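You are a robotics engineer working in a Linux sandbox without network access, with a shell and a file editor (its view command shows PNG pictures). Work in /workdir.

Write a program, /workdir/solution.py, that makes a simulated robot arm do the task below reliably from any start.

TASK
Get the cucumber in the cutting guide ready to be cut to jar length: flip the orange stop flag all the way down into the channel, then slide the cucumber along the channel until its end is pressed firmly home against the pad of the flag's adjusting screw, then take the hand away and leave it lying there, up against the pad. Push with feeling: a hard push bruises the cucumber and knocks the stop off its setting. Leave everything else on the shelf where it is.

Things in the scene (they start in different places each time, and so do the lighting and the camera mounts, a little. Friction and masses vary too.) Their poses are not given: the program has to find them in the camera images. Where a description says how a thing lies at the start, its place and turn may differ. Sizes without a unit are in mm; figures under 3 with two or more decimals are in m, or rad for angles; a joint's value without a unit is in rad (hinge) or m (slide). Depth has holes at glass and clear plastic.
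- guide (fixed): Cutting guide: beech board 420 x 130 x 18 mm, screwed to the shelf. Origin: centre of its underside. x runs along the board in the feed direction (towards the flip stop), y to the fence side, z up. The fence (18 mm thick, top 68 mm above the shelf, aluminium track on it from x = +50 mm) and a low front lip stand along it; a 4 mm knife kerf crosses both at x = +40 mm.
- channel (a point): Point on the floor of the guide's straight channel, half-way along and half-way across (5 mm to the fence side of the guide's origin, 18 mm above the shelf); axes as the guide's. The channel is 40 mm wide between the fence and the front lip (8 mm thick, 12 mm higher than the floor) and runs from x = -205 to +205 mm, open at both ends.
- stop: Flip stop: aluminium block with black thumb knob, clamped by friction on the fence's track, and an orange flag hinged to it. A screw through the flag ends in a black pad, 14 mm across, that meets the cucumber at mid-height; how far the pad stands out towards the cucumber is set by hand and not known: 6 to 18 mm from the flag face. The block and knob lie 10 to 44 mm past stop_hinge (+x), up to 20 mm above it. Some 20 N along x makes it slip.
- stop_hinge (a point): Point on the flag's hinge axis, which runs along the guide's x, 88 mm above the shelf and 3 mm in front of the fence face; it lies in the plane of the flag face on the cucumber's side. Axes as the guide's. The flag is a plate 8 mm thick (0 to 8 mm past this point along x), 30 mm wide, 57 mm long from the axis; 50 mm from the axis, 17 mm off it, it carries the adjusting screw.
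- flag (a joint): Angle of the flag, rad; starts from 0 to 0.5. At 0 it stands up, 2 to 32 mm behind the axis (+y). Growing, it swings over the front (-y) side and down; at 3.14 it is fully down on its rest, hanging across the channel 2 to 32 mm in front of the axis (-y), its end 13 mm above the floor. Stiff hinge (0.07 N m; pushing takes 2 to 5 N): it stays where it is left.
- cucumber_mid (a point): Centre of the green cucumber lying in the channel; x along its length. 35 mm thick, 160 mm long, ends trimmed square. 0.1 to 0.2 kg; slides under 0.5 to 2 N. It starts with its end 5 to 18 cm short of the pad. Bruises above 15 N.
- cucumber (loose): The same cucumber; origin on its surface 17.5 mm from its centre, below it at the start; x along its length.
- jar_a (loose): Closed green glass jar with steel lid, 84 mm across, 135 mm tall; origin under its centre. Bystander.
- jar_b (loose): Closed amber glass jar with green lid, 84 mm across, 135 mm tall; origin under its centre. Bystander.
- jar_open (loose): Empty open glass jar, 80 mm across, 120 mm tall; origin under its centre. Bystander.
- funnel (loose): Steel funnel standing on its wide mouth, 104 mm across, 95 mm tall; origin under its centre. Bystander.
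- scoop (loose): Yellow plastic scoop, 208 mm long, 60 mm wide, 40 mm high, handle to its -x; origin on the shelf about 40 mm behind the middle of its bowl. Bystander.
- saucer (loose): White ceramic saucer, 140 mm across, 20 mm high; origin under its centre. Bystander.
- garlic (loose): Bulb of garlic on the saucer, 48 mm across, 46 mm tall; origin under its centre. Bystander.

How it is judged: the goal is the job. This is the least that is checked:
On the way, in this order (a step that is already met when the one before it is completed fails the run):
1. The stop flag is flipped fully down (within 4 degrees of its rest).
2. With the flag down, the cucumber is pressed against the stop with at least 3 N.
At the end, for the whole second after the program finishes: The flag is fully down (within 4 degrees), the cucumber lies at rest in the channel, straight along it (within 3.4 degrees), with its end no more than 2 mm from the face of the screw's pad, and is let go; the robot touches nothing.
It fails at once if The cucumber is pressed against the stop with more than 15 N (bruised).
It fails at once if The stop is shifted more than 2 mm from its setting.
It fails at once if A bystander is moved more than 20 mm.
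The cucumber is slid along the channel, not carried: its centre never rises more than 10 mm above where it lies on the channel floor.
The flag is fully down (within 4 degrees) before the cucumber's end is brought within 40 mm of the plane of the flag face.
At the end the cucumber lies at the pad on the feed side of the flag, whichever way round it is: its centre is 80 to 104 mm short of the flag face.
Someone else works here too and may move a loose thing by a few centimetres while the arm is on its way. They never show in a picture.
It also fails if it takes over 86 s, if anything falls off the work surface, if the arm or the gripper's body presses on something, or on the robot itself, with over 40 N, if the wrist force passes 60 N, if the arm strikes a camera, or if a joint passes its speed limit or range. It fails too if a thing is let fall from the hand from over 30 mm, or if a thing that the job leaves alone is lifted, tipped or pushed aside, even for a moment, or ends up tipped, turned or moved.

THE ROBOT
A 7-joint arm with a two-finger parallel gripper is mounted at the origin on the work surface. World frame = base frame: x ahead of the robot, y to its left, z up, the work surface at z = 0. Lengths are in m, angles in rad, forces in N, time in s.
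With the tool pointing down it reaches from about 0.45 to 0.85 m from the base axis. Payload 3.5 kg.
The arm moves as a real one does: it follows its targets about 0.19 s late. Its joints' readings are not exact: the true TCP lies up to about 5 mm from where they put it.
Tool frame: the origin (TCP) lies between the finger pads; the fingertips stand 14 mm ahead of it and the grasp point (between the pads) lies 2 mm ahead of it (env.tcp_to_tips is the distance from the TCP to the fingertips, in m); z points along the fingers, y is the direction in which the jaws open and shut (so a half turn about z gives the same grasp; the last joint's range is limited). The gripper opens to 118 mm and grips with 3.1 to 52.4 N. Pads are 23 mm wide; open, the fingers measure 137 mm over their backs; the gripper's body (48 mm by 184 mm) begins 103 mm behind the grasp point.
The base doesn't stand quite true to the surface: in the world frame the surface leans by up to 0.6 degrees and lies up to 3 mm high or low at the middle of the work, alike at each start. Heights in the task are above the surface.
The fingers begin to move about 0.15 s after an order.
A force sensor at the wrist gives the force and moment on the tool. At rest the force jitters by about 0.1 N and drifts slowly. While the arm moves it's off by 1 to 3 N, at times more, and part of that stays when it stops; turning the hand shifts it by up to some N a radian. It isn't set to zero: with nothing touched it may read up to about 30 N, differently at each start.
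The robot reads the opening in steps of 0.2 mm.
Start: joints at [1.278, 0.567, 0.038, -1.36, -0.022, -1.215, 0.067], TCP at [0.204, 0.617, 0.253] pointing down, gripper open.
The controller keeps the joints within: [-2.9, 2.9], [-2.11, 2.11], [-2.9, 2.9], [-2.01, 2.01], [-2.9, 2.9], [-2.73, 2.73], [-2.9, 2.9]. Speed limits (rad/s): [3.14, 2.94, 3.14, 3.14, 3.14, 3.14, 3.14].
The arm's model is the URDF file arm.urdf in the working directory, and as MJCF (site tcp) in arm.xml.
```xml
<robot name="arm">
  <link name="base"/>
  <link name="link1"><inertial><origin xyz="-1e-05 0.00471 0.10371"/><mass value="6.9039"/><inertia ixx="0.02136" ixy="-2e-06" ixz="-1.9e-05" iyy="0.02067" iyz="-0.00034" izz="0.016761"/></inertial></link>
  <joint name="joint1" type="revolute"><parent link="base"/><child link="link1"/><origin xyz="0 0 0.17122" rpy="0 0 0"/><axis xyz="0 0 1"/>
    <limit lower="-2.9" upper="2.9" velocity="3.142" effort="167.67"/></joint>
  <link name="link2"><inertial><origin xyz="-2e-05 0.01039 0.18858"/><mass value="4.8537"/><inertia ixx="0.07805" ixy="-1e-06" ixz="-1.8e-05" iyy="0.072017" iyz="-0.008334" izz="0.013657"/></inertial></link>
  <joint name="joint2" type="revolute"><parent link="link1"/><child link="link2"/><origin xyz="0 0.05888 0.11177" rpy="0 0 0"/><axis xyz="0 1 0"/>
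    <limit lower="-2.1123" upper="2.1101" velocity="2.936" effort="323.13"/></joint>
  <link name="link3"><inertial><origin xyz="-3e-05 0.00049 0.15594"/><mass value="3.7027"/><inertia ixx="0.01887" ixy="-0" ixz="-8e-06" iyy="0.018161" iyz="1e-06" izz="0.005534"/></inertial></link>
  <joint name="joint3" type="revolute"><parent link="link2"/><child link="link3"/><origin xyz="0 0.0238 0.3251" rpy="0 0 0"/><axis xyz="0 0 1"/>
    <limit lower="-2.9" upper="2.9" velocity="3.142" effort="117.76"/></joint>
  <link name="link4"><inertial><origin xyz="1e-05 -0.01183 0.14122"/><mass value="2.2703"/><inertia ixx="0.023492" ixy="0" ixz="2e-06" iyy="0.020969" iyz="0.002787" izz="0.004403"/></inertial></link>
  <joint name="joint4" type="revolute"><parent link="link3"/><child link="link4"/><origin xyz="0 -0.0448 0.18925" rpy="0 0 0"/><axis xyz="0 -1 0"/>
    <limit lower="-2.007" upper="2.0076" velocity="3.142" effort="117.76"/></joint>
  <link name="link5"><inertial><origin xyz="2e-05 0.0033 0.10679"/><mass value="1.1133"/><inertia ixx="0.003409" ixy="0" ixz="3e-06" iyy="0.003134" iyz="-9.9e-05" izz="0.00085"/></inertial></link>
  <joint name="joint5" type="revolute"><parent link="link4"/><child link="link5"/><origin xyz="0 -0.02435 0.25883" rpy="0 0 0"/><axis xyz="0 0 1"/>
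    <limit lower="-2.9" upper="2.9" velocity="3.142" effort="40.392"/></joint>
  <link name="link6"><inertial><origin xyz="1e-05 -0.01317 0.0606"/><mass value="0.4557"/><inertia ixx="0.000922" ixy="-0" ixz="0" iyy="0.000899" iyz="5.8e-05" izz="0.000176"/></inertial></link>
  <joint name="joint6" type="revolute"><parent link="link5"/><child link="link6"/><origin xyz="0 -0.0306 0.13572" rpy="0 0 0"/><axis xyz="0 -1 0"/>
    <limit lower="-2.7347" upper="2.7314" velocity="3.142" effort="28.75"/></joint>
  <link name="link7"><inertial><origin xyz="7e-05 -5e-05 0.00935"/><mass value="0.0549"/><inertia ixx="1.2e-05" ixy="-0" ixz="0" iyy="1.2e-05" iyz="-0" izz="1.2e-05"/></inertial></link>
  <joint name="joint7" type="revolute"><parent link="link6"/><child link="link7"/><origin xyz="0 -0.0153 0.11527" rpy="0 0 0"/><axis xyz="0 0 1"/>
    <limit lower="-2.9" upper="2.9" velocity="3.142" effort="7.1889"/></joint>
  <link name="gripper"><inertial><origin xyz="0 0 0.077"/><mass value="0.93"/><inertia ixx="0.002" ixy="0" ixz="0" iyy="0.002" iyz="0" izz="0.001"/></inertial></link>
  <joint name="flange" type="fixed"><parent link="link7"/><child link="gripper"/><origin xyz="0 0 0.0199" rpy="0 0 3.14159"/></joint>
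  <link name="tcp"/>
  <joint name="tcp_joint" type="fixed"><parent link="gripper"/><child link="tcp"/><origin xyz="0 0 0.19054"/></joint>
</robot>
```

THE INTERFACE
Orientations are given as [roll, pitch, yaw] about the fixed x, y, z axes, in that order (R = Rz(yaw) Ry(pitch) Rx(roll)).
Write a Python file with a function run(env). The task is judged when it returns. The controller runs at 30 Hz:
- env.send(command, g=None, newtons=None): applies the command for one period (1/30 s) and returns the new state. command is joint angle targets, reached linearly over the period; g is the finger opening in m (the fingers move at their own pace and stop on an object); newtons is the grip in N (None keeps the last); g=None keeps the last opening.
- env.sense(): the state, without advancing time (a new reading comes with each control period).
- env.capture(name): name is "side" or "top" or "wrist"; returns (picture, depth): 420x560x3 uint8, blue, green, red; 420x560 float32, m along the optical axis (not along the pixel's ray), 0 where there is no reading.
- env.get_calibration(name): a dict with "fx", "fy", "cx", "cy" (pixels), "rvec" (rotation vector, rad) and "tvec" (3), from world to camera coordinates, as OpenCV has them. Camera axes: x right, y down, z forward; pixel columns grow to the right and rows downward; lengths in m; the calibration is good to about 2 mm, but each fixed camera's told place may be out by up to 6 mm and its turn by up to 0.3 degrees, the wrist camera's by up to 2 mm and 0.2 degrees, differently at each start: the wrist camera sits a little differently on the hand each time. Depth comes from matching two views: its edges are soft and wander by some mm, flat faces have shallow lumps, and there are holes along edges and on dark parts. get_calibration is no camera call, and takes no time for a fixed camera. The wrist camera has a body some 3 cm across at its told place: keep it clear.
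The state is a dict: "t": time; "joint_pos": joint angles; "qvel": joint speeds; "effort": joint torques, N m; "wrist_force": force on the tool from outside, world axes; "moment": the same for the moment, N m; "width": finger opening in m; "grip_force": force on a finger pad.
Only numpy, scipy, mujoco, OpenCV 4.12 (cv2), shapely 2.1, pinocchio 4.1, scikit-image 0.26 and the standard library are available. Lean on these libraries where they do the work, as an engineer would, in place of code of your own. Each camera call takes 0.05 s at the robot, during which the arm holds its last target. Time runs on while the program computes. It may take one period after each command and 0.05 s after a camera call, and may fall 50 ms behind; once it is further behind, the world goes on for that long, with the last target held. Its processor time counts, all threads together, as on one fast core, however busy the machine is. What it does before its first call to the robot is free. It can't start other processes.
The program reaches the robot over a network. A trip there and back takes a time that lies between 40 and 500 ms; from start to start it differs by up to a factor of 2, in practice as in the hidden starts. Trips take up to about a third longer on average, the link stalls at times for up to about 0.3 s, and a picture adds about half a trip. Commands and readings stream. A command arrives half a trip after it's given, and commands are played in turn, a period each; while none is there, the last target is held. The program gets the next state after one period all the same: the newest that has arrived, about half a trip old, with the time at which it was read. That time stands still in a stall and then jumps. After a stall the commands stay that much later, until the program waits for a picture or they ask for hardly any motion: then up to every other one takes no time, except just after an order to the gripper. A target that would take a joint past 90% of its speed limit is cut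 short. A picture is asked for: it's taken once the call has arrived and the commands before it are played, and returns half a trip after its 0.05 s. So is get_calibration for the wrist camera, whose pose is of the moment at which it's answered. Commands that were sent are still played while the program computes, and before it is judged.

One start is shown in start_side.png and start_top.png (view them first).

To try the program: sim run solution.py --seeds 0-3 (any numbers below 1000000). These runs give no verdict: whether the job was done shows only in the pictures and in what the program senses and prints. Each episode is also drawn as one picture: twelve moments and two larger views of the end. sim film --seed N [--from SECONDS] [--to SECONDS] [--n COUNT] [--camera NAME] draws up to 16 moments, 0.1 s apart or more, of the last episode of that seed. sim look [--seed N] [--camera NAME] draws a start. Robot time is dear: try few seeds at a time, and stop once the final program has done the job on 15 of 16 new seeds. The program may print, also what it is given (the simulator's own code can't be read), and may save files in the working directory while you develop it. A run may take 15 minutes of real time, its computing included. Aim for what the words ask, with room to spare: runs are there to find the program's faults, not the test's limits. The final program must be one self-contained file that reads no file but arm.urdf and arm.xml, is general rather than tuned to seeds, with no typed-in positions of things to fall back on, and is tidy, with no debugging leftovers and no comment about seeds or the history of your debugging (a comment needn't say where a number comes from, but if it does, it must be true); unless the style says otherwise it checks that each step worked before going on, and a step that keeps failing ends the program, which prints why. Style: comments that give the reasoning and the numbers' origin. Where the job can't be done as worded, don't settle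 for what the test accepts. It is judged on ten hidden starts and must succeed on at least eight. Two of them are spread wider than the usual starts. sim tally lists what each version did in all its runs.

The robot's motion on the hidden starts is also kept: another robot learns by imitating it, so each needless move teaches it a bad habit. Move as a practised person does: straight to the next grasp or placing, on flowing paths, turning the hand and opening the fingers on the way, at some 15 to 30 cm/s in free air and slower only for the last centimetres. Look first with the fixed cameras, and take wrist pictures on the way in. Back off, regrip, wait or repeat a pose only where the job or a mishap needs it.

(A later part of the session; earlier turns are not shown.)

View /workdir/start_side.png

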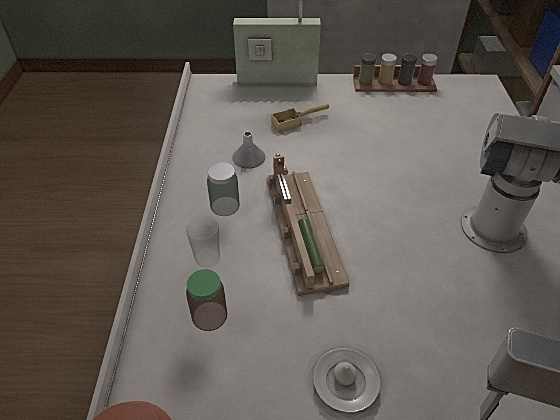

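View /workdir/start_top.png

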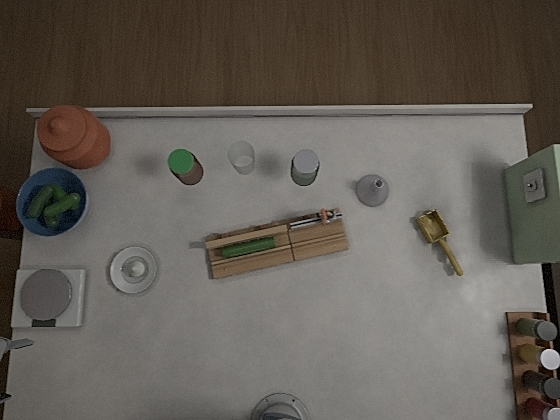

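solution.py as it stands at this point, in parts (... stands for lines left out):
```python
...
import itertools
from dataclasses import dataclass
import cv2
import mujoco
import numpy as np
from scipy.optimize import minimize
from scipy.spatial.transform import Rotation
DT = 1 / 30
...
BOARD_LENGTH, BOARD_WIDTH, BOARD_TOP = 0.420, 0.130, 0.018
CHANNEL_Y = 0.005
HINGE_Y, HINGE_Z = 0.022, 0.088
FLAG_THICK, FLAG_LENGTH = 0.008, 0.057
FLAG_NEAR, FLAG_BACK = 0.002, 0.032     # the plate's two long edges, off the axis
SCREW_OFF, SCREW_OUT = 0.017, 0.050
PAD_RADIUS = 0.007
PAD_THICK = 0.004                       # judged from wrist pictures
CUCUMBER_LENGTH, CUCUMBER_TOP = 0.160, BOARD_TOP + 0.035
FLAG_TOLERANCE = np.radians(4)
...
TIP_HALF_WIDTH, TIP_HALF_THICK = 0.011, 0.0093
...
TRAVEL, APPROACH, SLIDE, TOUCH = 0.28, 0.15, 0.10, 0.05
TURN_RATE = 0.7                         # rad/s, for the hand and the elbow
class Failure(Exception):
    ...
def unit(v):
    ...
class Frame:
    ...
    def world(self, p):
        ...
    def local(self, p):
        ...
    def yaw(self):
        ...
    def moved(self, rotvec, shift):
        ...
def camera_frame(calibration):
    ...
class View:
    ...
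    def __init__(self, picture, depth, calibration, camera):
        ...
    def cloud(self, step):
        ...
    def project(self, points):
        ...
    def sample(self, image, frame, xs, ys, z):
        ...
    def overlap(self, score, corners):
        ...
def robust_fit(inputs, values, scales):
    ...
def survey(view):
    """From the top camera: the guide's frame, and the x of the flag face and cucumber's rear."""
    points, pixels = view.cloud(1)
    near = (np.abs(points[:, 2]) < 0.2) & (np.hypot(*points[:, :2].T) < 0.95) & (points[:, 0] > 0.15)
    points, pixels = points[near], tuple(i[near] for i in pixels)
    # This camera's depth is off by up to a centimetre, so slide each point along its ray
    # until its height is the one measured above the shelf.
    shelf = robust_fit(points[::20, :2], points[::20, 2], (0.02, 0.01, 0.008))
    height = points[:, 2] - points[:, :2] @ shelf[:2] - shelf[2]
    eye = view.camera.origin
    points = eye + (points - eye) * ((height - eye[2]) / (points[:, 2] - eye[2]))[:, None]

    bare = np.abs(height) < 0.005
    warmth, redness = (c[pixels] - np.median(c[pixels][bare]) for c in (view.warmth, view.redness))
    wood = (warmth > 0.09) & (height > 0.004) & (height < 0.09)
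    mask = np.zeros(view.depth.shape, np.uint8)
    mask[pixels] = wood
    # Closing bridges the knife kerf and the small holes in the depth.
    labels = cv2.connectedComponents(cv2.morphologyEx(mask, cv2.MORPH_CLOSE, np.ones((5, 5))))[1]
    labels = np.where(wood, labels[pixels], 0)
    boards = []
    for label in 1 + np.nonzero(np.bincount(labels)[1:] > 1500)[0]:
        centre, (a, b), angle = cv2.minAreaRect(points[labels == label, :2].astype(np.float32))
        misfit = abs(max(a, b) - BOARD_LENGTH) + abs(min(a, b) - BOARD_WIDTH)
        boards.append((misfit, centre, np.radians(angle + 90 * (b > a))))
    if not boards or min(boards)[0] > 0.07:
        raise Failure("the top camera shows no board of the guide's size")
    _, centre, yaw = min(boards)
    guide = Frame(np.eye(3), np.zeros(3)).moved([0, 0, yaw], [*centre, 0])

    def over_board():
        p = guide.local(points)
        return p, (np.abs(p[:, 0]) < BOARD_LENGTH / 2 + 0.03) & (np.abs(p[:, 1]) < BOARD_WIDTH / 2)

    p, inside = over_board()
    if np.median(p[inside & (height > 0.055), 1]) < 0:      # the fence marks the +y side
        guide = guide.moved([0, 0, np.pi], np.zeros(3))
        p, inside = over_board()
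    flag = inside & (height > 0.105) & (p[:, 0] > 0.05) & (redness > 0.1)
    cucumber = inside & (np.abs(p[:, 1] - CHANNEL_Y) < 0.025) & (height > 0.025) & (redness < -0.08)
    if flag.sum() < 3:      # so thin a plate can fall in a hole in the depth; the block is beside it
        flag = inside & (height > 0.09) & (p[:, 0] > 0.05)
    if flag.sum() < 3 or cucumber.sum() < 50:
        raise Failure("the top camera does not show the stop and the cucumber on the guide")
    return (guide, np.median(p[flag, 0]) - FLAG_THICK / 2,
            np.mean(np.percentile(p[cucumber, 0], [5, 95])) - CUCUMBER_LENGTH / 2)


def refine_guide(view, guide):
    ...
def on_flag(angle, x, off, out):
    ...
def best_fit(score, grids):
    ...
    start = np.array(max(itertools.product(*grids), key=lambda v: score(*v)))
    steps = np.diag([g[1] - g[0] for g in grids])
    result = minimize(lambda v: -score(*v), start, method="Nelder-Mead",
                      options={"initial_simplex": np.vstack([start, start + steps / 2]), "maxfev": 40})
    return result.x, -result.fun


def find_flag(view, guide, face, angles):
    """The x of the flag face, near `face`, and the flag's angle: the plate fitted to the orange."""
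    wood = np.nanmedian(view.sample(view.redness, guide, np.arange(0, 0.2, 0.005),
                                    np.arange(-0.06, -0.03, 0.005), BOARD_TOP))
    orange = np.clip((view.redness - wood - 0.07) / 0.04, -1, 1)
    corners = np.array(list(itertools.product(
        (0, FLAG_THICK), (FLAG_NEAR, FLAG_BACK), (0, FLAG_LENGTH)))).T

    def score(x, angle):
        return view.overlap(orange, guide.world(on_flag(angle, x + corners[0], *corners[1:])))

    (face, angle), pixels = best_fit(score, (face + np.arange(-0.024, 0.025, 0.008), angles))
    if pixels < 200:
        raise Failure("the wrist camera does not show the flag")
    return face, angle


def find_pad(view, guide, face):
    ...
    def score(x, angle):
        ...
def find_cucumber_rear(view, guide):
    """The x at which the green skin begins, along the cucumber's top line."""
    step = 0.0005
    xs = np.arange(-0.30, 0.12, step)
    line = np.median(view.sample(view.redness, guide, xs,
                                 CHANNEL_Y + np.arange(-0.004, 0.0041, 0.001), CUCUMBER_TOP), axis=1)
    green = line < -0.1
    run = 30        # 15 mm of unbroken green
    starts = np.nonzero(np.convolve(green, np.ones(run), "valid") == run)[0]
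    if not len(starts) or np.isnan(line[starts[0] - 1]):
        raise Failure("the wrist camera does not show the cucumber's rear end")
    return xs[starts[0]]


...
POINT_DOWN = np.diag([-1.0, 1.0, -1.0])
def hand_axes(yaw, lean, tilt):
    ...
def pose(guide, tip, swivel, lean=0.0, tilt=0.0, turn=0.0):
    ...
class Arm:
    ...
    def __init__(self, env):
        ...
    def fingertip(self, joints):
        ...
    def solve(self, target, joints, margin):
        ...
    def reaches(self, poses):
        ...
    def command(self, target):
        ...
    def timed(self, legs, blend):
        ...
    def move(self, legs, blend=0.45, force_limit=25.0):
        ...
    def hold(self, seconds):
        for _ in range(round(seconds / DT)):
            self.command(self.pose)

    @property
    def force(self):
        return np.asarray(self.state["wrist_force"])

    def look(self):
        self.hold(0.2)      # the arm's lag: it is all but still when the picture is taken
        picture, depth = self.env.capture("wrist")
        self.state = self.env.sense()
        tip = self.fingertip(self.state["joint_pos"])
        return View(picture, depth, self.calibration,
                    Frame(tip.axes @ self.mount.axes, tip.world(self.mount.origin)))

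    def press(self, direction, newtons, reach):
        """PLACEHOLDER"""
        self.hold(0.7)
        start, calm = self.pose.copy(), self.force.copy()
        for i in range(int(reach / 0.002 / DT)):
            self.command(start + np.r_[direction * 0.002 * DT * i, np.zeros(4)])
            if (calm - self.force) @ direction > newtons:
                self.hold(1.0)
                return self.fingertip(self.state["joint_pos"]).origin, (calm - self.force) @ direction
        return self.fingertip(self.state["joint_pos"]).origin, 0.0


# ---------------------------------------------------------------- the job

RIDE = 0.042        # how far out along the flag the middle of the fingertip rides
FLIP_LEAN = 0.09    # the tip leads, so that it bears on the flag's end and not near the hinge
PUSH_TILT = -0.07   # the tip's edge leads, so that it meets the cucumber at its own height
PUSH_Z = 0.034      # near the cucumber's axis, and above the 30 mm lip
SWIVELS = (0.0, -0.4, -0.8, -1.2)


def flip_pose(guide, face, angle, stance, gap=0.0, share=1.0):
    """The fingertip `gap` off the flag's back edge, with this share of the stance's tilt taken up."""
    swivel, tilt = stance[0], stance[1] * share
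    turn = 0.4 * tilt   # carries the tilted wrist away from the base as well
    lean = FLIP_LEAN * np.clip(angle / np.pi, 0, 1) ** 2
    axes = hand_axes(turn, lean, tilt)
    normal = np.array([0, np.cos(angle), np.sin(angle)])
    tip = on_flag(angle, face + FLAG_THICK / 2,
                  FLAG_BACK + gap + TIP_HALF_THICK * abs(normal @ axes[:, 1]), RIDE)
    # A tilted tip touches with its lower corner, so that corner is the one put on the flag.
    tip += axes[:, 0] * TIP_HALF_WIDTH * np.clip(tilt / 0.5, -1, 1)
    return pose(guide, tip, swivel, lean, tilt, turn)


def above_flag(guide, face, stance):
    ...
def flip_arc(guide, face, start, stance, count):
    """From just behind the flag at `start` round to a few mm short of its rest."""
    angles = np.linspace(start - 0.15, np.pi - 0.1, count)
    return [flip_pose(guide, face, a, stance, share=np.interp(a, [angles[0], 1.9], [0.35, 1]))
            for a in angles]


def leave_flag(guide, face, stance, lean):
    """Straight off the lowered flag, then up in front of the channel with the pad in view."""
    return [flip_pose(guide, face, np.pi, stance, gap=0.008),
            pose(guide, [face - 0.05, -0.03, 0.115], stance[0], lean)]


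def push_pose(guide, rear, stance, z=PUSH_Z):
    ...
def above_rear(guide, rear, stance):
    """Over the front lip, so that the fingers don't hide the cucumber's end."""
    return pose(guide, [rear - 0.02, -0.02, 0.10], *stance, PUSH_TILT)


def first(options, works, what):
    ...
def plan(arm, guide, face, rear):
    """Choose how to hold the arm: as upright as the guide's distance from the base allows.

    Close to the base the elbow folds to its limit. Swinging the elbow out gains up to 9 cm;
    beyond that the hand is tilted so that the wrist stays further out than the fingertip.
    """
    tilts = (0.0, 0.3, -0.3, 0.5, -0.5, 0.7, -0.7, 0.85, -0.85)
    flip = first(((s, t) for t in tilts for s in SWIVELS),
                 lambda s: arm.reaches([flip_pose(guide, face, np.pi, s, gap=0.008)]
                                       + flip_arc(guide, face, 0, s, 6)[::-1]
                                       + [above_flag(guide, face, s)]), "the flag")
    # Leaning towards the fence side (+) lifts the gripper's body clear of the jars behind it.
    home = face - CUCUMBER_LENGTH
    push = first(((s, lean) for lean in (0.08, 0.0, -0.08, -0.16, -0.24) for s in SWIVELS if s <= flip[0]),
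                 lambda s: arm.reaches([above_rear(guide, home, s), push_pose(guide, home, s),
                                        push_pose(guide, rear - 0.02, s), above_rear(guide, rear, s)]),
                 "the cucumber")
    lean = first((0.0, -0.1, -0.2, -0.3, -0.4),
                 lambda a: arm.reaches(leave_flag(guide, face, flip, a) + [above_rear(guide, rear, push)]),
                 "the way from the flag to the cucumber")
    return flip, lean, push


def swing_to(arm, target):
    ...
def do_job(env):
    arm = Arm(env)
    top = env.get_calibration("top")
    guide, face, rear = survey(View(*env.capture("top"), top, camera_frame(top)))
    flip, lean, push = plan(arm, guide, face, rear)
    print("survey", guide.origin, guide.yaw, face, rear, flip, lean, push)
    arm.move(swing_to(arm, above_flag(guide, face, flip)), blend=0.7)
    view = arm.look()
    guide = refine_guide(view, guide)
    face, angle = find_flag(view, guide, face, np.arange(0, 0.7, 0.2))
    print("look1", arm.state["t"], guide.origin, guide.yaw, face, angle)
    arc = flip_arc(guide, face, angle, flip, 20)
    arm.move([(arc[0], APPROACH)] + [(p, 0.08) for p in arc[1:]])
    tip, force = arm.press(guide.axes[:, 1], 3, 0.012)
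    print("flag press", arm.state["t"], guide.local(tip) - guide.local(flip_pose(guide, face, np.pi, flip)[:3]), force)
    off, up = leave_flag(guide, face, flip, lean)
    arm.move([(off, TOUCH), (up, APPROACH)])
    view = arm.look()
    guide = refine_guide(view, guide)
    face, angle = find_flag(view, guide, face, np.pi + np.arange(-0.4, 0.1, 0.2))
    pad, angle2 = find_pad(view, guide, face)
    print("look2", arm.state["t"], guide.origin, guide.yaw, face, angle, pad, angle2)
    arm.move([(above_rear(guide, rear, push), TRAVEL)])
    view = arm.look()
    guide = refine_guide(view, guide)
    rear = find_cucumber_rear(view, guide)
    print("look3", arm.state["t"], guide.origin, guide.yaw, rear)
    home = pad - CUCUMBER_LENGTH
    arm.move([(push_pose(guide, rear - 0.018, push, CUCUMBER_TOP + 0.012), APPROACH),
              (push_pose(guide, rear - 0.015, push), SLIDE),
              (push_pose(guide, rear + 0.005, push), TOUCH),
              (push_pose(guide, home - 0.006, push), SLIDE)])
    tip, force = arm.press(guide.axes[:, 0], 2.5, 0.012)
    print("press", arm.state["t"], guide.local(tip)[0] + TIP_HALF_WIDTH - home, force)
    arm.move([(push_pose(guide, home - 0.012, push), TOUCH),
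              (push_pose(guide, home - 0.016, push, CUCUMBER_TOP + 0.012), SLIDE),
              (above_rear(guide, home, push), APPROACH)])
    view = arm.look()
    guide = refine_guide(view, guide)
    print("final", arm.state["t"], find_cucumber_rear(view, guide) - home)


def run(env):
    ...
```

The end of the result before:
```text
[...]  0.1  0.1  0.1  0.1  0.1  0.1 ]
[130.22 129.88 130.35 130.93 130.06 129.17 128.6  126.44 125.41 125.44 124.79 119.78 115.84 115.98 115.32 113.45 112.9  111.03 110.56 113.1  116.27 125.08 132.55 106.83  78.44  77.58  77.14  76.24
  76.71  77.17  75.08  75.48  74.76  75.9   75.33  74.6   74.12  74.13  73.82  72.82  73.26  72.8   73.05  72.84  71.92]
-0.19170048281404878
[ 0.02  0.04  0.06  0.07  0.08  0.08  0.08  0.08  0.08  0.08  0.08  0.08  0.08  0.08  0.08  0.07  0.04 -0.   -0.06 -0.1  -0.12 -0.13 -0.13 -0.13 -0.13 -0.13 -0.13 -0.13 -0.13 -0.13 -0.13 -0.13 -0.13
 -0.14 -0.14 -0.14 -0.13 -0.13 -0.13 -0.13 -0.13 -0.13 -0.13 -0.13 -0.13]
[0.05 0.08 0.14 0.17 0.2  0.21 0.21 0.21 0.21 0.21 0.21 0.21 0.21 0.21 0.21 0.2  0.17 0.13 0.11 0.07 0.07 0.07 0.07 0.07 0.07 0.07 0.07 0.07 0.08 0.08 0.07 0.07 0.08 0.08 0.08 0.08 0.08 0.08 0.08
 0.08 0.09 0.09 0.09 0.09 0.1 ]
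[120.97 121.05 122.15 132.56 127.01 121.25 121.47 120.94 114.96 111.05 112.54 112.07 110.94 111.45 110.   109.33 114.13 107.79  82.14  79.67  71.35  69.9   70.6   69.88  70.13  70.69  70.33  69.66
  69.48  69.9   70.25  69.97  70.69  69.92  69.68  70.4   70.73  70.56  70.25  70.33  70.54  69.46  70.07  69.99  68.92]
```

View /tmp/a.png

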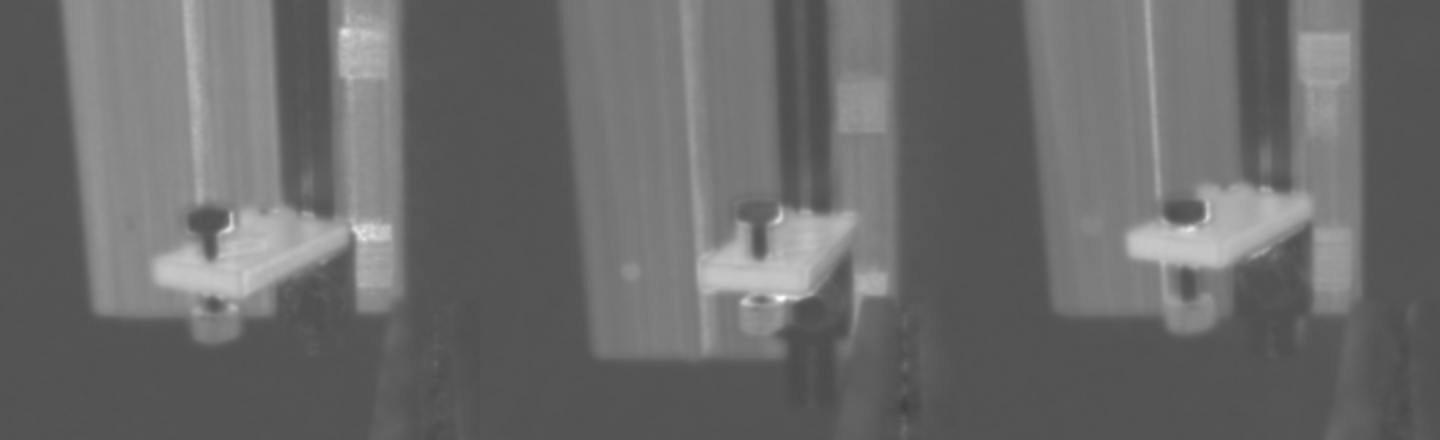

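```bash
cd /workdir; python - <<'E'
s=open('solution.py').read()
s=s.replace('''    wood = np.nanmedian(view.sample(view.redness, guide, np.arange(0, 0.2, 0.005),
                                    np.arange(-0.06, -0.03, 0.005), BOARD_TOP))
    orange = np.clip((view.redness - wood - 0.07) / 0.04, -1, 1)''','''    orange = np.clip((view.redness - wood_redness(view, guide) - 0.07) / 0.04, -1, 1)''')
s=s.replace('''def find_flag(''','''def wood_redness(view, guide):
    """The board's own colour in this light, from its bare front strip."""
    return np.nanmedian(view.sample(view.redness, guide, np.arange(-0.2, 0.2, 0.005),
                                    np.arange(-0.06, -0.03, 0.005), BOARD_TOP))


def find_flag(''')
s=s.replace('''    green = line < -0.1
''','''    # The cut end is pale, about half-way from wood to skin, and must not count as skin.
    wood, skin = wood_redness(view, guide), np.nanpercentile(line, 10)
    green = line < min(skin + 0.3 * (wood - skin), wood - 0.08)
''').replace("(redness < -0.08)","(redness < -0.04)")
open('solution.py','w').write(s)
E
python off1.py
```

```text
[ 0.4266 -0.0107  0.    ] -1.816899575761337 0.14723689910835566 -0.1325728788181843 0.047713518142700195
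[0.5375 0.0061 0.    ] -1.3488509283269445 0.13023565550172414 -0.15953698772235608 0.03371572494506836
[ 0.4805 -0.1055  0.    ] -1.7744423963988578 0.14034146575945156 -0.19124622696818147 0.03316330909729004
[ 0.5441 -0.0777  0.    ] -1.5245940771494935 0.11761607889180123 -0.1814203358889888 0.03365731239318848
[0.6104 0.0942 0.    ] -1.7874577972782932 0.14245157559742616 -0.17886027148791203 0.03399968147277832
[ 0.497  -0.0082  0.    ] -1.6837057017407138 0.11419053187581771 -0.1911408180673238 0.033635616302490234
[0.4169 0.0364 0.    ] -1.6305203774010137 0.15620665585487914 -0.16604959807029795 0.03458046913146973
[0.5746 0.0364 0.    ] -1.7027824572611694 0.12792966717833004 -0.12404630364423724 0.03429722785949707
top [ 0.4266 -0.0107  0.    ] -1.816899575761337 0.14723689910835566 -0.1325728788181843
open [ 0.     -0.0072  0.0014] -1.8111 [0.1491 0.4712] 0.014
w1 [ 0.     -0.0072  0.0014] -1.81 [0.1488 0.4839] 0.012
w3 [ 0.     -0.0067  0.0013] -1.8096 -0.12949999999999984 0.007
top [0.5375 0.0061 0.    ] -1.3488509283269445 0.13023565550172414 -0.15953698772235608
open [ 0.     -0.0015  0.0012] -1.3451 [0.1358 0.2557] 0.011
w1 [ 0.     -0.0014  0.0014] -1.3436 [0.1358 0.2528] 0.01
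w3 [ 0.     -0.0021  0.001 ] -1.3443 -0.14999999999999986 0.006
top [ 0.4805 -0.1055  0.    ] -1.7744423963988578 0.14034146575945156 -0.19124622696818147
open [ 0.     -0.0085 -0.001 ] -1.7743 [0.1386 0.373 ] 0.013
w1 [ 0.     -0.0085 -0.0008] -1.773 [0.138  0.3753] 0.012
w3 [ 0.     -0.0094 -0.0011] -1.7766 -0.1884999999999999 0.007
0.38 -0.3 (0.0, 0.5) -0.3 (-1.2, -0.08) t0.02 v1.6 | the flag is out of | the way from the f | (-1.2, -0.7) -0.4 (-1.2, 0.08) t0.03 v1.1
0.38 0 (0.0, 0.3) -0.3 (-1.2, -0.16) t0.02 v1.6 | the way from the f | the flag is out of | (-1.2, -0.7) -0.3 (-1.2, 0.0) t0.03 v1.2
0.38 0.3 the flag is out of | the cucumber is ou | the flag is out of | (-1.2, -0.85) -0.2 (-1.2, 0.0) t0.03 v1.2
0.4 -0.3 (0.0, 0.5) -0.3 (-1.2, 0.0) t0.02 v1.6 | (-1.2, -0.85) -0.4 (-1.2, -0.08) t0.03 v0.9 | the way from the f | (-0.8, -0.7) -0.4 (-0.8, 0.08) t0.03 v1.0
0.4 0 (-0.4, 0.0) -0.2 (-0.8, -0.16) t0.01 v1.1 | (0.0, 0.5) -0.4 (-1.2, -0.08) t0.02 v1.7 | (-1.2, -0.85) -0.4 (-1.2, -0.08) t0.03 v1.0 | (-1.2, -0.7) -0.2 (-1.2, 0.08) t0.03 v1.1
0.4 0.3 the cucumber is ou | (0.0, 0.3) -0.3 (-1.2, -0.24) t0.02 v1.7 | (0.0, 0.5) -0.4 (-1.2, -0.08) t0.02 v1.7 | (0.0, 0.7) -0.4 (-1.2, 0.0) t0.03 v1.4
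0.42 -0.3 (-0.8, 0.0) 0.0 (-1.2, 0.08) t0.01 v0.9 | (-1.2, -0.7) -0.3 (-1.2, 0.0) t0.03 v0.9 | (-1.2, -0.7) -0.3 (-1.2, 0.08) t0.02 v1.0 | (-1.2, -0.5) -0.2 (-1.2, 0.08) t0.02 v1.0
0.42 0 (-0.4, 0.0) -0.2 (-0.8, -0.08) t0.01 v1.0 | (0.0, 0.5) -0.3 (-1.2, -0.08) t0.02 v1.6 | (0.0, 0.7) -0.4 (-1.2, 0.0) t0.02 v1.5 | (-1.2, -0.5) -0.1 (-1.2, 0.08) t0.02 v1.1
0.42 0.3 the cucumber is ou | (-0.4, 0.0) -0.2 (-1.2, -0.16) t0.01 v1.1 | (0.0, 0.3) -0.4 (-1.2, -0.08) t0.02 v1.6 | (-0.4, 0.3) -0.2 (-1.2, 0.08) t0.01 v1.9
0.45 -0.3 (-0.8, 0.0) 0.0 (-0.8, 0.08) t0.01 v0.7 | (-1.2, -0.5) -0.1 (-1.2, 0.08) t0.02 v0.8 | (-1.2, -0.5) -0.2 (-1.2, 0.08) t0.02 v0.9 | (-0.8, -0.5) -0.2 (-0.8, 0.08) t0.02 v1.0
0.45 0 (0.0, 0.0) -0.2 (-0.8, 0.0) t0.01 v1.0 | (0.0, 0.3) -0.2 (-1.2, 0.08) t0.01 v1.7 | (0.0, 0.5) -0.4 (-1.2, 0.08) t0.02 v1.9 | (-1.2, -0.3) 0.0 (-1.2, 0.08) t0.01 v1.0
0.45 0.3 (0.0, 0.0) 0.0 (-0.8, -0.24) t0.02 v1.1 | (-0.4, 0.0) 0.0 (-1.2, -0.08) t0.01 v1.0 | (0.0, 0.3) -0.3 (-0.8, 0.0) t0.01 v1.7 | (-0.8, 0.0) 0.0 (-0.8, 0.08) t0.01 v1.0
0.5 -0.3 (-0.4, 0.0) 0.0 (-0.4, 0.08) t0.01 v0.7 | (-0.8, 0.0) 0.0 (-0.8, 0.08) t0.01 v0.7 | (-1.2, -0.3) 0.0 (-1.2, 0.08) t0.01 v0.8 | (-0.8, -0.3) 0.0 (-0.8, 0.08) t0.01 v0.8
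0.5 0 (0.0, 0.0) 0.0 (-0.8, 0.08) t0.01 v1.0 | (-0.4, 0.0) 0.0 (-0.8, 0.08) t0.01 v0.9 | (-0.8, 0.0) 0.0 (-0.8, 0.08) t0.01 v0.8 | (-0.8, 0.0) 0.0 (-0.8, 0.08) t0.01 v0.8
0.5 0.3 (0.0, 0.0) 0.0 (-0.8, -0.08) t0.01 v1.0 | (0.0, 0.0) 0.0 (-0.8, 0.0) t0.01 v1.0 | (0.0, 0.0) 0.0 (-0.8, 0.08) t0.01 v1.1 | (-0.4, 0.0) 0.0 (-0.4, 0.08) t0.01 v0.8
0.55 -0.3 (0.0, 0.0) 0.0 (0.0, 0.08) t0.01 v0.7 | (-0.4, 0.0) 0.0 (-0.4, 0.08) t0.01 v0.6 | (-0.8, 0.0) 0.0 (-0.8, 0.08) t0.01 v0.7 | (-0.8, 0.0) 0.0 (-0.8, 0.08) t0.01 v0.7
0.55 0 (0.0, 0.0) 0.0 (0.0, 0.08) t0.01 v0.8 | (0.0, 0.0) 0.0 (0.0, 0.08) t0.01 v0.7 | (-0.4, 0.0) 0.0 (-0.4, 0.08) t0.01 v0.7 | (-0.4, 0.0) 0.0 (-0.4, 0.08) t0.01 v0.7
0.55 0.3 (0.0, 0.0) 0.0 (-0.8, 0.08) t0.01 v0.9 | (0.0, 0.0) 0.0 (-0.4, 0.08) t0.01 v0.9 | (0.0, 0.0) 0.0 (-0.4, 0.08) t0.01 v0.9 | (0.0, 0.0) 0.0 (0.0, 0.08) t0.01 v0.7
0.66 -0.3 (0.0, 0.0) 0.0 (0.0, 0.08) t0.01 v0.6 | (0.0, 0.0) 0.0 (0.0, 0.08) t0.01 v0.6 | (0.0, 0.0) 0.0 (0.0, 0.08) t0.01 v0.5 | (0.0, 0.0) 0.0 (0.0, 0.08) t0.01 v0.7
0.66 0 (0.0, 0.0) 0.0 (0.0, 0.08) t0.01 v0.6 | (0.0, 0.0) 0.0 (0.0, 0.08) t0.01 v0.6 | (0.0, 0.0) 0.0 (0.0, 0.08) t0.01 v0.6 | (0.0, 0.0) 0.0 (0.0, 0.08) t0.01 v0.5
0.66 0.3 (0.0, 0.0) 0.0 (0.0, 0.08) t0.01 v0.7 | (0.0, 0.0) 0.0 (0.0, 0.08) t0.01 v0.6 | (0.0, 0.0) 0.0 (0.0, 0.08) t0.01 v0.6 | (0.0, 0.0) 0.0 (0.0, 0.08) t0.01 v0.6
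```

```bash
cd /workdir; python - <<'E'
s=open('solution.py').read()
s=s.replace("for lean in (0.08, 0.0, -0.08, -0.16, -0.24) for s in SWIVELS if s <= flip[0])","for lean in np.arange(0.08, -0.41, -0.08) for s in SWIVELS if s <= flip[0])")
s=s.replace("first((0.0, -0.1, -0.2, -0.3, -0.4),","first(np.arange(0, -0.61, -0.1),")
s=s.replace("SWIVELS = (0.0, -0.4, -0.8, -1.2)","SWIVELS = (0.0, -0.25, -0.5, -0.75, -1.0, -1.25)")
s=s.replace("0.85, -0.85)","0.85, -0.85, 1.0, -1.0)")
open('solution.py','w').write(s)
E
cat > off3.py <<'E'
from solution import *
import pickle,time,collections
d=pickle.load(open(f'data/c0.pkl','rb'))
class E:
    tcp_to_tips=.014
    def sense(s):return d['s']
    def get_calibration(s,n):return d[n][2]
rng=np.random.default_rng(0)
for name,w in [('usual',1),('wide',1.35)]:
    C=collections.Counter();T=collections.Counter();tm=0
    for i in range(500):
        x,y,yaw=[.52,0,0]+w*rng.uniform(-1,1,3)*[.1,.15,.26];f=rng.uniform(.115,.16);r=max(-.2,f-.172-rng.uniform(.05,.18))
        arm=Arm(E());g=Frame(np.eye(3),np.zeros(3)).moved([0,0,yaw-np.pi/2],[x,y,0]);t=time.time()
        try: fl,le,pu=plan(arm,g,f,r);C[fl[1]]+=1;T[round(float(pu[1]),2)]+=1
        except Failure as ex:C[str(ex)[:18]]+=1
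        tm=max(tm,time.time()-t)
    print(name,C,T,tm)
E
python off3.py
cat > hook.py <<'E'

import pickle
_run=run
class _Log:
    def __init__(s,env):s.env=env;s.tcp_to_tips=env.tcp_to_tips;s.L=[];s.P=[]
    def sense(s):return s.env.sense()
    def get_calibration(s,n):return s.env.get_calibration(n)
    def capture(s,n):
        r=s.env.capture(n);s.P.append((n,r,s.env.sense(),len(s.L)));return r
    def send(s,q,*a):
        st=s.env.send(q,*a);s.L.append((np.array(q),st));return st
def run(env):
    e=_Log(env);s0=env.sense();cal={n:env.get_calibration(n) for n in ['top','wrist']}
    try:_run(e)
    finally:
        tag=f"{s0['wrist_force'][0]:.3f}";print('log',tag)
        pickle.dump((s0,cal,e.L,e.P),open(f'data/l_{tag}.pkl','wb'))
E
cat solution.py hook.py > dev.py; sim run dev.py --seeds 1
```

```text
usual Counter({0.0: 411, 0.3: 27, -0.5: 21, 0.5: 15, -0.3: 9, -0.7: 8, 0.7: 7, 'the way from the f': 2}) Counter({0.08: 444, 0.0: 43, -0.08: 8, -0.16: 3}) 0.031835317611694336
wide Counter({0.0: 379, 0.3: 30, 0.5: 24, -0.5: 17, -0.3: 15, -0.7: 12, 0.7: 12, 'the way from the f': 8, -0.85: 3}) Counter({0.08: 400, 0.0: 43, -0.08: 27, -0.16: 15, -0.32: 4, -0.24: 3}) 0.05196523666381836
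seed 1: ran (15.27 s, 0.07 s of it while the program computed)
  peaks (forces smoothed over 0.04 s; joint_speed as a share of its limit): {'wrist_N': 10.17, 'joint_speed': 0.26}
  printed:
    survey [0.53758317 0.00642322 0.        ] -1.350334209185578 0.1290055580465962 -0.15901376715442134 (0.0, 0.0) 0.0 (-0.25, np.float64(0.08))
    look1 4.75 [0.53560683 0.00598021 0.00100673] -1.3436190149204685 0.13635977718521847 0.26020378097891805
    flag press 10.55 [-0.00034081 -0.0035261   0.00339697] 4.8894164215970894
    look2 12.1417 [0.53556811 0.00597249 0.00087696] -1.3429350144277676 0.13718270466019405 3.137418135004588 0.12103048298050642 2.992929323511671
    Stopped: the wrist camera does not show the cucumber's rear end.
    log 1.250
seed 1 drawn, picture: /workdir/pics/film_12_1.png
1 run
```

```bash
cd /workdir; cat > lg.py <<'E'
from solution import *
import pickle,sys
np.set_printoptions(precision=2,suppress=True,linewidth=200)
def load(tag):
    s0,cal,L,P=pickle.load(open(f'data/l_{tag}.pkl','rb'))
    class E:
        tcp_to_tips=.014
        def sense(s):return s0
        def get_calibration(s,n):return cal[n]
    arm=Arm(E());V=[]
    for n,r,st,i in P:
        if n=='top':V.append(View(*r,cal[n],camera_frame(cal[n])))
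        else:
            tip=arm.fingertip(st['joint_pos']);V.append(View(*r,cal[n],Frame(tip.axes@arm.mount.axes,tip.world(arm.mount.origin))))
    return arm,L,P,V
if __name__=='__main__':
    arm,L,P,V=load(sys.argv[1]);g=refine_guide(V[1],survey(V[0])[0]);a,b,k=map(float,sys.argv[2:5]);f0=L[0][1]['wrist_force']
    for i,(q,st) in enumerate(L):
        if a<=st['t']<=b and i%k==0:print(i,f"{st['t']:.2f}",g.local(arm.fingertip(q).origin)*1000,g.local(arm.fingertip(st['joint_pos']).origin)*1000,(st['wrist_force']-f0)@g.axes,round(st['width']*1000,1))
    cv2.imwrite('/tmp/a.png',np.hstack([p[1][0] for p in P[1:]]))
E
python lg.py 1.250 4 12 3
```

View /tmp/a.png

```text
108 4.00 [124.95  70.69 191.83] [ 53.97  96.83 199.44] [-0.56  0.15 -0.56] 0.4
111 4.10 [136.28  66.5  191.27] [ 79.85  89.11 198.21] [-0.25 -0.04 -0.05] 0.4
114 4.20 [141.36  64.62 191.02] [102.85  81.49 197.12] [ 0.48 -0.08  0.09] 0.4
117 4.30 [142.63  64.15 190.95] [120.8   74.99 196.21] [ 0.38  0.68 -0.03] 0.4
120 4.40 [142.69  64.13 190.95] [132.51  70.45 195.28] [0.05 0.04 0.77] 0.4
123 4.51 [142.69  64.13 190.95] [138.88  67.19 193.59] [-0.06  0.21  0.14] 0.4
126 4.78 [142.7   64.12 190.92] [141.79  64.85 191.41] [-0.38  0.36  0.01] 0.4
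129 4.89 [142.65  64.   189.68] [142.11  64.58 191.25] [-0.39  0.4   0.22] 0.4
132 4.98 [142.42  63.43 184.14] [142.29  64.44 191.08] [-0.03  0.08  0.34] 0.4
135 5.08 [141.95  62.29 173.03] [142.48  64.3  190.23] [-0.57  0.19  0.45] 0.4
138 5.17 [141.37  60.82 158.79] [142.5   64.06 187.23] [-0.06  0.16  0.71] 0.4
141 5.28 [140.83  58.63 146.31] [142.25  63.24 178.98] [ 0.02 -0.01  0.2 ] 0.4
144 5.38 [140.49  54.73 139.88] [141.77  61.85 167.22] [ 0.1  -0.01 -0.33] 0.4
147 5.48 [140.36  48.73 139.84] [141.01  59.76 154.63] [-0.42  0.36 -0.17] 0.4
150 5.58 [140.35  41.46 142.3 ] [140.5   56.62 145.32] [-0.33  0.63 -0.47] 0.4
153 5.68 [140.35  33.75 144.08] [140.43  52.48 139.84] [-0.74  4.91  6.44] 0.4
156 5.78 [140.35  25.87 144.69] [140.79  48.19 139.2 ] [-1.05  5.47  9.78] 0.4
159 5.88 [140.35  17.98 144.13] [140.74  41.79 140.78] [-0.38  3.46  7.55] 0.4
162 5.99 [140.35  10.25 142.42] [140.65  32.16 141.77] [0.38 1.39 4.55] 0.4
165 6.09 [140.35   2.87 139.59] [140.53  23.65 141.49] [0.19 2.12 0.2 ] 0.4
168 6.18 [140.35  -4.02 135.69] [140.23  16.15 141.06] [-0.25  1.77  0.39] 0.4
171 6.28 [140.35 -10.27 130.83] [140.26   8.69 140.1 ] [-0.29  1.67  0.4 ] 0.4
174 6.38 [140.35 -15.85 125.18] [140.32   1.62 137.72] [-0.48  1.28  0.58] 0.4
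177 6.49 [140.35 -20.87 118.99] [140.35  -5.59 133.53] [0.04 1.53 0.54] 0.4
180 6.58 [140.35 -25.38 112.43] [140.34 -10.61 129.48] [-0.63  0.97  1.18] 0.4
183 6.68 [140.35 -29.2  105.47] [140.38 -16.64 123.38] [0.1  0.56 0.95] 0.4
186 6.79 [140.36 -32.02  98.08] [140.32 -21.92 116.66] [-0.35  0.93  0.93] 0.4
189 6.88 [140.36 -33.69  90.35] [140.39 -25.78 111.2 ] [-0.67  0.93  1.38] 0.4
192 6.99 [140.36 -34.16  82.45] [140.53 -28.99 105.34] [-0.93  0.65  1.63] 0.4
195 7.09 [140.36 -33.43  74.57] [140.57 -31.31  98.56] [-1.39 -0.27  2.27] 0.4
198 7.18 [140.36 -31.5   66.9 ] [140.52 -32.79  90.48] [-1.2  -0.64  1.48] 0.4
201 7.29 [140.36 -28.56  59.74] [140.55 -33.03  80.92] [ 0.27 -0.11  1.64] 0.4
204 7.39 [140.36 -25.55  54.14] [140.52 -32.17  72.66] [ 0.19 -0.6   1.56] 0.4
207 7.48 [140.36 -23.69  51.15] [140.39 -30.4   65.62] [-0.19 -0.3   1.87] 0.4
210 7.58 [140.36 -23.15  50.34] [140.5  -28.32  59.42] [-0.3  -0.66  1.34] 0.4
213 7.68 [140.36 -23.12  50.3 ] [140.72 -26.07  54.17] [ 0.11 -0.55  1.29] 0.4
216 7.78 [140.36 -23.12  50.3 ] [140.9  -24.78  51.68] [-0.26 -0.6   1.21] 0.4
219 7.88 [140.36 -23.12  50.3 ] [141.02 -24.15  50.82] [-0.98 -0.58  0.85] 0.4
222 7.98 [140.36 -23.12  50.3 ] [141.04 -23.93  50.59] [-1.07 -0.82  0.87] 0.4
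225 8.08 [140.36 -23.12  50.3 ] [141.09 -23.78  50.51] [-1.29 -0.84  0.85] 0.4
228 8.18 [140.36 -23.12  50.3 ] [141.15 -23.71  50.41] [-1.19 -0.65  0.8 ] 0.4
231 8.28 [140.36 -23.12  50.3 ] [141.13 -23.66  50.35] [-1.37 -0.78  0.86] 0.4
234 8.39 [140.36 -23.12  50.3 ] [141.16 -23.68  50.3 ] [-1.08 -0.67  0.93] 0.4
237 8.48 [140.36 -22.92  50.29] [141.16 -23.66  50.27] [-1.13 -0.67  0.83] 0.4
240 8.58 [140.36 -22.72  50.29] [141.16 -23.66  50.24] [-1.11 -0.7   0.93] 0.4
243 8.68 [140.36 -22.52  50.29] [140.92 -23.51  50.19] [ 1.07 -1.35  0.27] 0.4
246 8.78 [140.36 -22.32  50.29] [140.89 -23.55  50.11] [ 0.58 -0.7   0.78] 0.4
249 8.88 [140.36 -22.12  50.29] [140.69 -23.45  50.03] [ 0.95 -1.09  0.77] 0.4
252 8.98 [140.36 -21.92  50.29] [140.48 -23.44  49.89] [ 0.71 -0.97  0.68] 0.4
255 9.07 [140.36 -21.72  50.29] [140.32 -23.4   49.77] [ 0.8  -0.91  0.8 ] 0.4
258 9.19 [140.36 -21.52  50.29] [140.15 -23.36  49.65] [ 0.67 -0.67  1.  ] 0.4
261 9.28 [140.36 -21.32  50.29] [140.04 -23.34  49.53] [ 0.39 -0.55  0.9 ] 0.4
264 9.39 [140.36 -21.12  50.29] [139.98 -23.29  49.42] [ 0.16 -1.38  0.18] 0.4
267 9.48 [140.36 -20.92  50.29] [140.02 -22.96  49.33] [-0.79 -3.43 -1.79] 0.4
270 9.58 [140.36 -20.78  50.29] [140.06 -22.92  49.38] [-0.46 -4.33 -2.71] 0.4
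273 9.68 [140.36 -20.78  50.29] [140.02 -22.87  49.41] [-0.36 -5.36 -3.85] 0.4
276 9.78 [140.36 -20.78  50.29] [140.01 -22.82  49.41] [-0.21 -5.52 -3.84] 0.4
279 9.88 [140.36 -20.78  50.29] [140.01 -22.8   49.38] [-0.33 -5.67 -3.83] 0.4
282 9.98 [140.36 -20.78  50.29] [140.03 -22.83  49.37] [-0.36 -5.7  -3.92] 0.4
285 10.09 [140.36 -20.78  50.29] [140.04 -22.79  49.38] [-0.29 -5.71 -3.97] 0.4
288 10.18 [140.36 -20.78  50.29] [140.03 -22.8   49.37] [-0.32 -5.75 -3.91] 0.4
291 10.29 [140.36 -20.78  50.29] [140.03 -22.77  49.38] [-0.22 -5.65 -3.98] 0.4
294 10.38 [140.36 -20.78  50.29] [140.03 -22.78  49.37] [-0.21 -5.71 -3.96] 0.4
297 10.49 [140.36 -20.78  50.29] [140.03 -22.81  49.36] [-0.26 -5.86 -4.02] 0.4
300 10.59 [140.36 -20.78  50.29] [140.01 -22.8   49.35] [-0.25 -5.83 -3.99] 0.4
303 10.68 [140.36 -21.14  50.05] [140.02 -22.79  49.36] [-0.25 -5.77 -3.95] 0.4
306 10.78 [140.18 -22.61  49.31] [140.04 -22.75  49.4 ] [-0.35 -5.7  -4.03] 0.4
309 10.88 [138.43 -25.02  49.99] [140.05 -22.81  49.37] [-0.11 -5.63 -3.88] 0.4
312 10.99 [133.41 -27.02  55.23] [140.01 -22.8   49.36] [-0.16 -5.61 -4.03] 0.4
315 11.08 [125.39 -27.98  65.12] [139.98 -22.8   49.36] [ 0.5  -5.52 -3.38] 0.4
318 11.18 [116.22 -28.47  76.81] [137.79 -22.55  50.62] [ 2.2  -3.16 -2.13] 0.4
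321 11.28 [106.98 -28.94  88.61] [131.75 -23.66  57.67] [-0.34  0.41 -0.15] 0.4
324 11.37 [ 98.03 -29.4  100.05] [124.61 -25.62  66.36] [-0.22  0.74  0.76] 0.4
327 11.48 [ 90.96 -29.75 109.09] [112.66 -29.86  77.96] [-0.45 -0.22 -0.64] 0.4
330 11.59 [ 87.29 -29.94 113.78] [102.74 -31.01  89.76] [-0.53 -0.49  0.08] 0.4
333 11.69 [ 86.39 -29.99 114.93] [ 94.98 -31.04  99.92] [-0.45 -0.03 -0.2 ] 0.4
336 11.78 [ 86.36 -29.99 114.97] [ 90.06 -30.95 106.95] [-0.45  0.61  0.15] 0.4
339 11.88 [ 86.36 -29.99 114.97] [ 87.61 -30.54 111.5 ] [-0.61  0.24  0.54] 0.4
```

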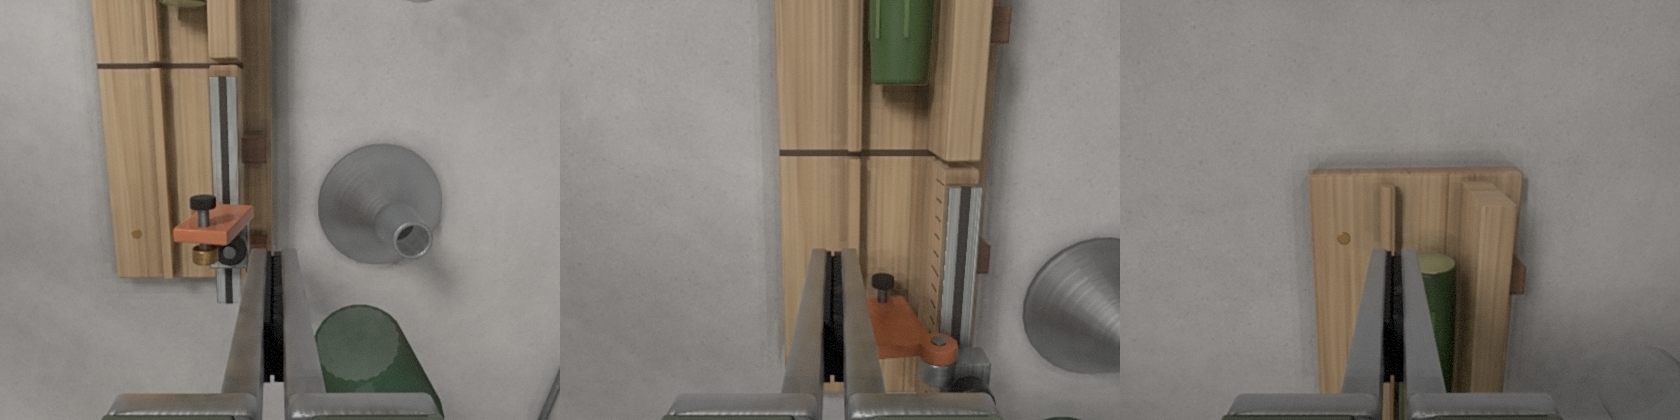

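```bash
cd /workdir; python - <<'E'
s=open('solution.py').read()
a=s.index("    def press(");b=s.index("# ---------------------------------------------------------------- the job")
s=s[:a]+'''    def press(self, direction, normal, calm, newtons, lead, reach):
        """Feel forward until the force against `normal`, counted from `calm`, reaches `newtons`.

        Readings come late by an unknown time, but the arm acts as a spring: the force is set
        by how far the target is ahead of the fingertip. So the target advances briskly only
        while it is less than `lead` ahead of the last reading, and otherwise creeps.
        Returns whether the force was reached within `reach`.
        """
        start, advance = self.pose, 0.0
        while advance < reach:
            lacking = 1 - (calm - self.force) @ normal / newtons
            if lacking <= 0:
                return True
            ahead = (self.pose[:3] - self.tip) @ direction
            creep = lead * np.clip(lacking, 0.4, 0.8)       # m/s
            advance += DT * np.clip((lead - ahead) / 0.15, creep, 4 * lead)
            self.command(start + np.r_[advance * direction, np.zeros(4)])
        return False


'''+s[b:]
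s=s.replace('''    def look(self):''','''    @property
    def tip(self):
        return self.fingertip(self.state["joint_pos"]).origin

    def look(self):''')
s=s.replace("RIDE = 0.042        # how far out along the flag the middle of the fingertip rides\n","")
s=s.replace('''    tip = on_flag(angle, face + FLAG_THICK / 2,
                  FLAG_BACK + gap + TIP_HALF_THICK * abs(normal @ axes[:, 1]), RIDE)''','''    # The edge lies 32 mm off the axis and the finger's friction is near 1, so a tip that
    # slid towards the hinge would lock the flag. It is made to slide outwards instead.
    ride = np.interp(angle, [0, np.pi / 2, np.pi], [0.035, 0.044, 0.045])
    tip = on_flag(angle, face + FLAG_THICK / 2,
                  FLAG_BACK + gap + TIP_HALF_THICK * abs(normal @ axes[:, 1]), ride)''')
s=s.replace("start - 0.15, np.pi - 0.1","start - 0.25, np.pi - 0.06")
s=s.replace("pose(guide, [face - 0.05, -0.03, 0.115], stance[0], lean)","pose(guide, [face, -0.035, 0.115], stance[0], lean)")
s=s.replace("[rear - 0.02, -0.02, 0.10]","[rear, -0.035, 0.10]")
s=s.replace('''    tip, force = arm.press(guide.axes[:, 1], 3, 0.012)
    print("flag press", arm.state["t"], guide.local(tip) - guide.local(flip_pose(guide, face, np.pi, flip)[:3]), force)''','''    ok = arm.press(guide.axes @ unit(np.array([0, 0.045, -FLAG_BACK])), guide.axes[:, 1], calm, 8, 0.005, 0.02)
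    print("flag press", arm.state["t"], guide.local(arm.tip) - guide.local(flip_pose(guide, face, np.pi, flip)[:3]), ok)''')
s=s.replace("    arc = flip_arc(guide, face, angle","    calm = arm.force\n    arc = flip_arc(guide, face, angle")
s=s.replace("    home = pad - CUCUMBER_LENGTH\n    arm.move","    home = pad - CUCUMBER_LENGTH\n    calm = arm.force\n    arm.move")
s=s.replace('''    tip, force = arm.press(guide.axes[:, 0], 2.5, 0.012)
    print("press", arm.state["t"], guide.local(tip)[0] + TIP_HALF_WIDTH - home, force)''','''    ok = arm.press(guide.axes[:, 0], guide.axes[:, 0], calm, 7, 0.002, 0.02)
    arm.hold(0.6)
    print("press", arm.state["t"], guide.local(arm.tip)[0] + TIP_HALF_WIDTH - home, ok, (calm - arm.force) @ guide.axes)''')
s=s.replace("(above_rear(guide, home, push), APPROACH)])","(above_rear(guide, home - 0.025, push), APPROACH)])")
open('solution.py','w').write(s)
E
cat solution.py hook.py > dev.py; sim run dev.py --seeds 0-2
```

```text
seed 0: ran (21.56 s, 0.08 s of it while the program computed)
  peaks (forces smoothed over 0.04 s; joint_speed as a share of its limit): {'wrist_N': 14.01, 'joint_speed': 0.29}
  printed:
    survey [ 0.42624825 -0.01088884  0.        ] -1.8178833474680125 0.1487611683639292 -0.13253037686377944 (-1.25, -0.7) -0.30000000000000004 (-1.25, np.float64(0.0))
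    look1 5.0167 [ 0.41879361 -0.00900898  0.00132458] -1.8110006787686346 0.14784985244596047 0.4623939514160157
    flag press 8.6833 [-0.0002843  -0.0016186   0.00086533] True
    look2 10.75 [ 0.41930011 -0.0091443   0.00275596] -1.8110892157771425 0.1464482697280649 3.105424149828502 0.1351500871213678 3.12148861487443
    look3 12.6667 [ 0.41899044 -0.00904206  0.00071477] -1.8175333698867087 -0.13149999999999984
    press 18.325 0.0009614690182704298 True [ 8.54325202  0.94019163 -3.76775862]
    final 20.1917 0.0008499128786324528
    log 4.313
seed 1: ran (20.86 s, 0.07 s of it while the program computed)
  peaks (forces smoothed over 0.04 s; joint_speed as a share of its limit): {'wrist_N': 21.18, 'joint_speed': 0.31}
  printed:
    survey [0.53758317 0.00642322 0.        ] -1.350334209185578 0.1290055580465962 -0.15901376715442134 (0.0, 0.0) 0.0 (-0.5, np.float64(0.08))
    look1 4.75 [0.53560683 0.00598021 0.00100673] -1.3436190149204685 0.13635977718521847 0.26020378097891805
    flag press 9.25 [-0.00046017  0.00190853 -0.00332508] True
    look2 10.8583 [0.53570268 0.00600208 0.00103794] -1.345319773975113 0.1359685589997937 3.1474889119439804 0.12125731632401246 3.134213503199168
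    look3 12.7583 [5.35356773e-01 5.92939792e-03 3.58497469e-04] -1.344642725895414 -0.14999999999999986
    press 17.7583 -0.0006979251310485352 True [ 8.52540075 -0.53400716 -1.12394681]
    final 19.5167 -0.0007573163240122138
    log 1.250
seed 2: ran (15.0 s, 0.07 s of it while the program computed)
  peaks (forces smoothed over 0.04 s; joint_speed as a share of its limit): {'wrist_N': 22.09, 'joint_speed': 0.26}
  printed:
    survey [ 0.48047718 -0.10535491  0.        ] -1.7762271138033745 0.14215702465570934 -0.1909990403322115 (-0.5, 0.0) 0.0 (-0.75, np.float64(0.08))
    look1 5.5333 [ 0.47166303 -0.10351873 -0.00101484] -1.7732242646212284 0.13901885441339978 0.3782615423202515
    flag press 9.925 [ 6.59492724e-05  4.87157561e-04 -2.00694688e-03] True
    look2 11.55 [ 4.71362589e-01 -1.03462327e-01 -4.04364242e-04] -1.7742481068398632 0.1383844682315684 3.2006415550881107 0.13018468204535016 3.130773695307323
    Stopped: the wrist camera does not show the board's front edge.
    log -0.322
seed 0 drawn, picture: /workdir/pics/film_15_0.png
seed 1 drawn, picture: /workdir/pics/film_15_1.png
seed 2 drawn, picture: /workdir/pics/film_15_2.png
3 run
```

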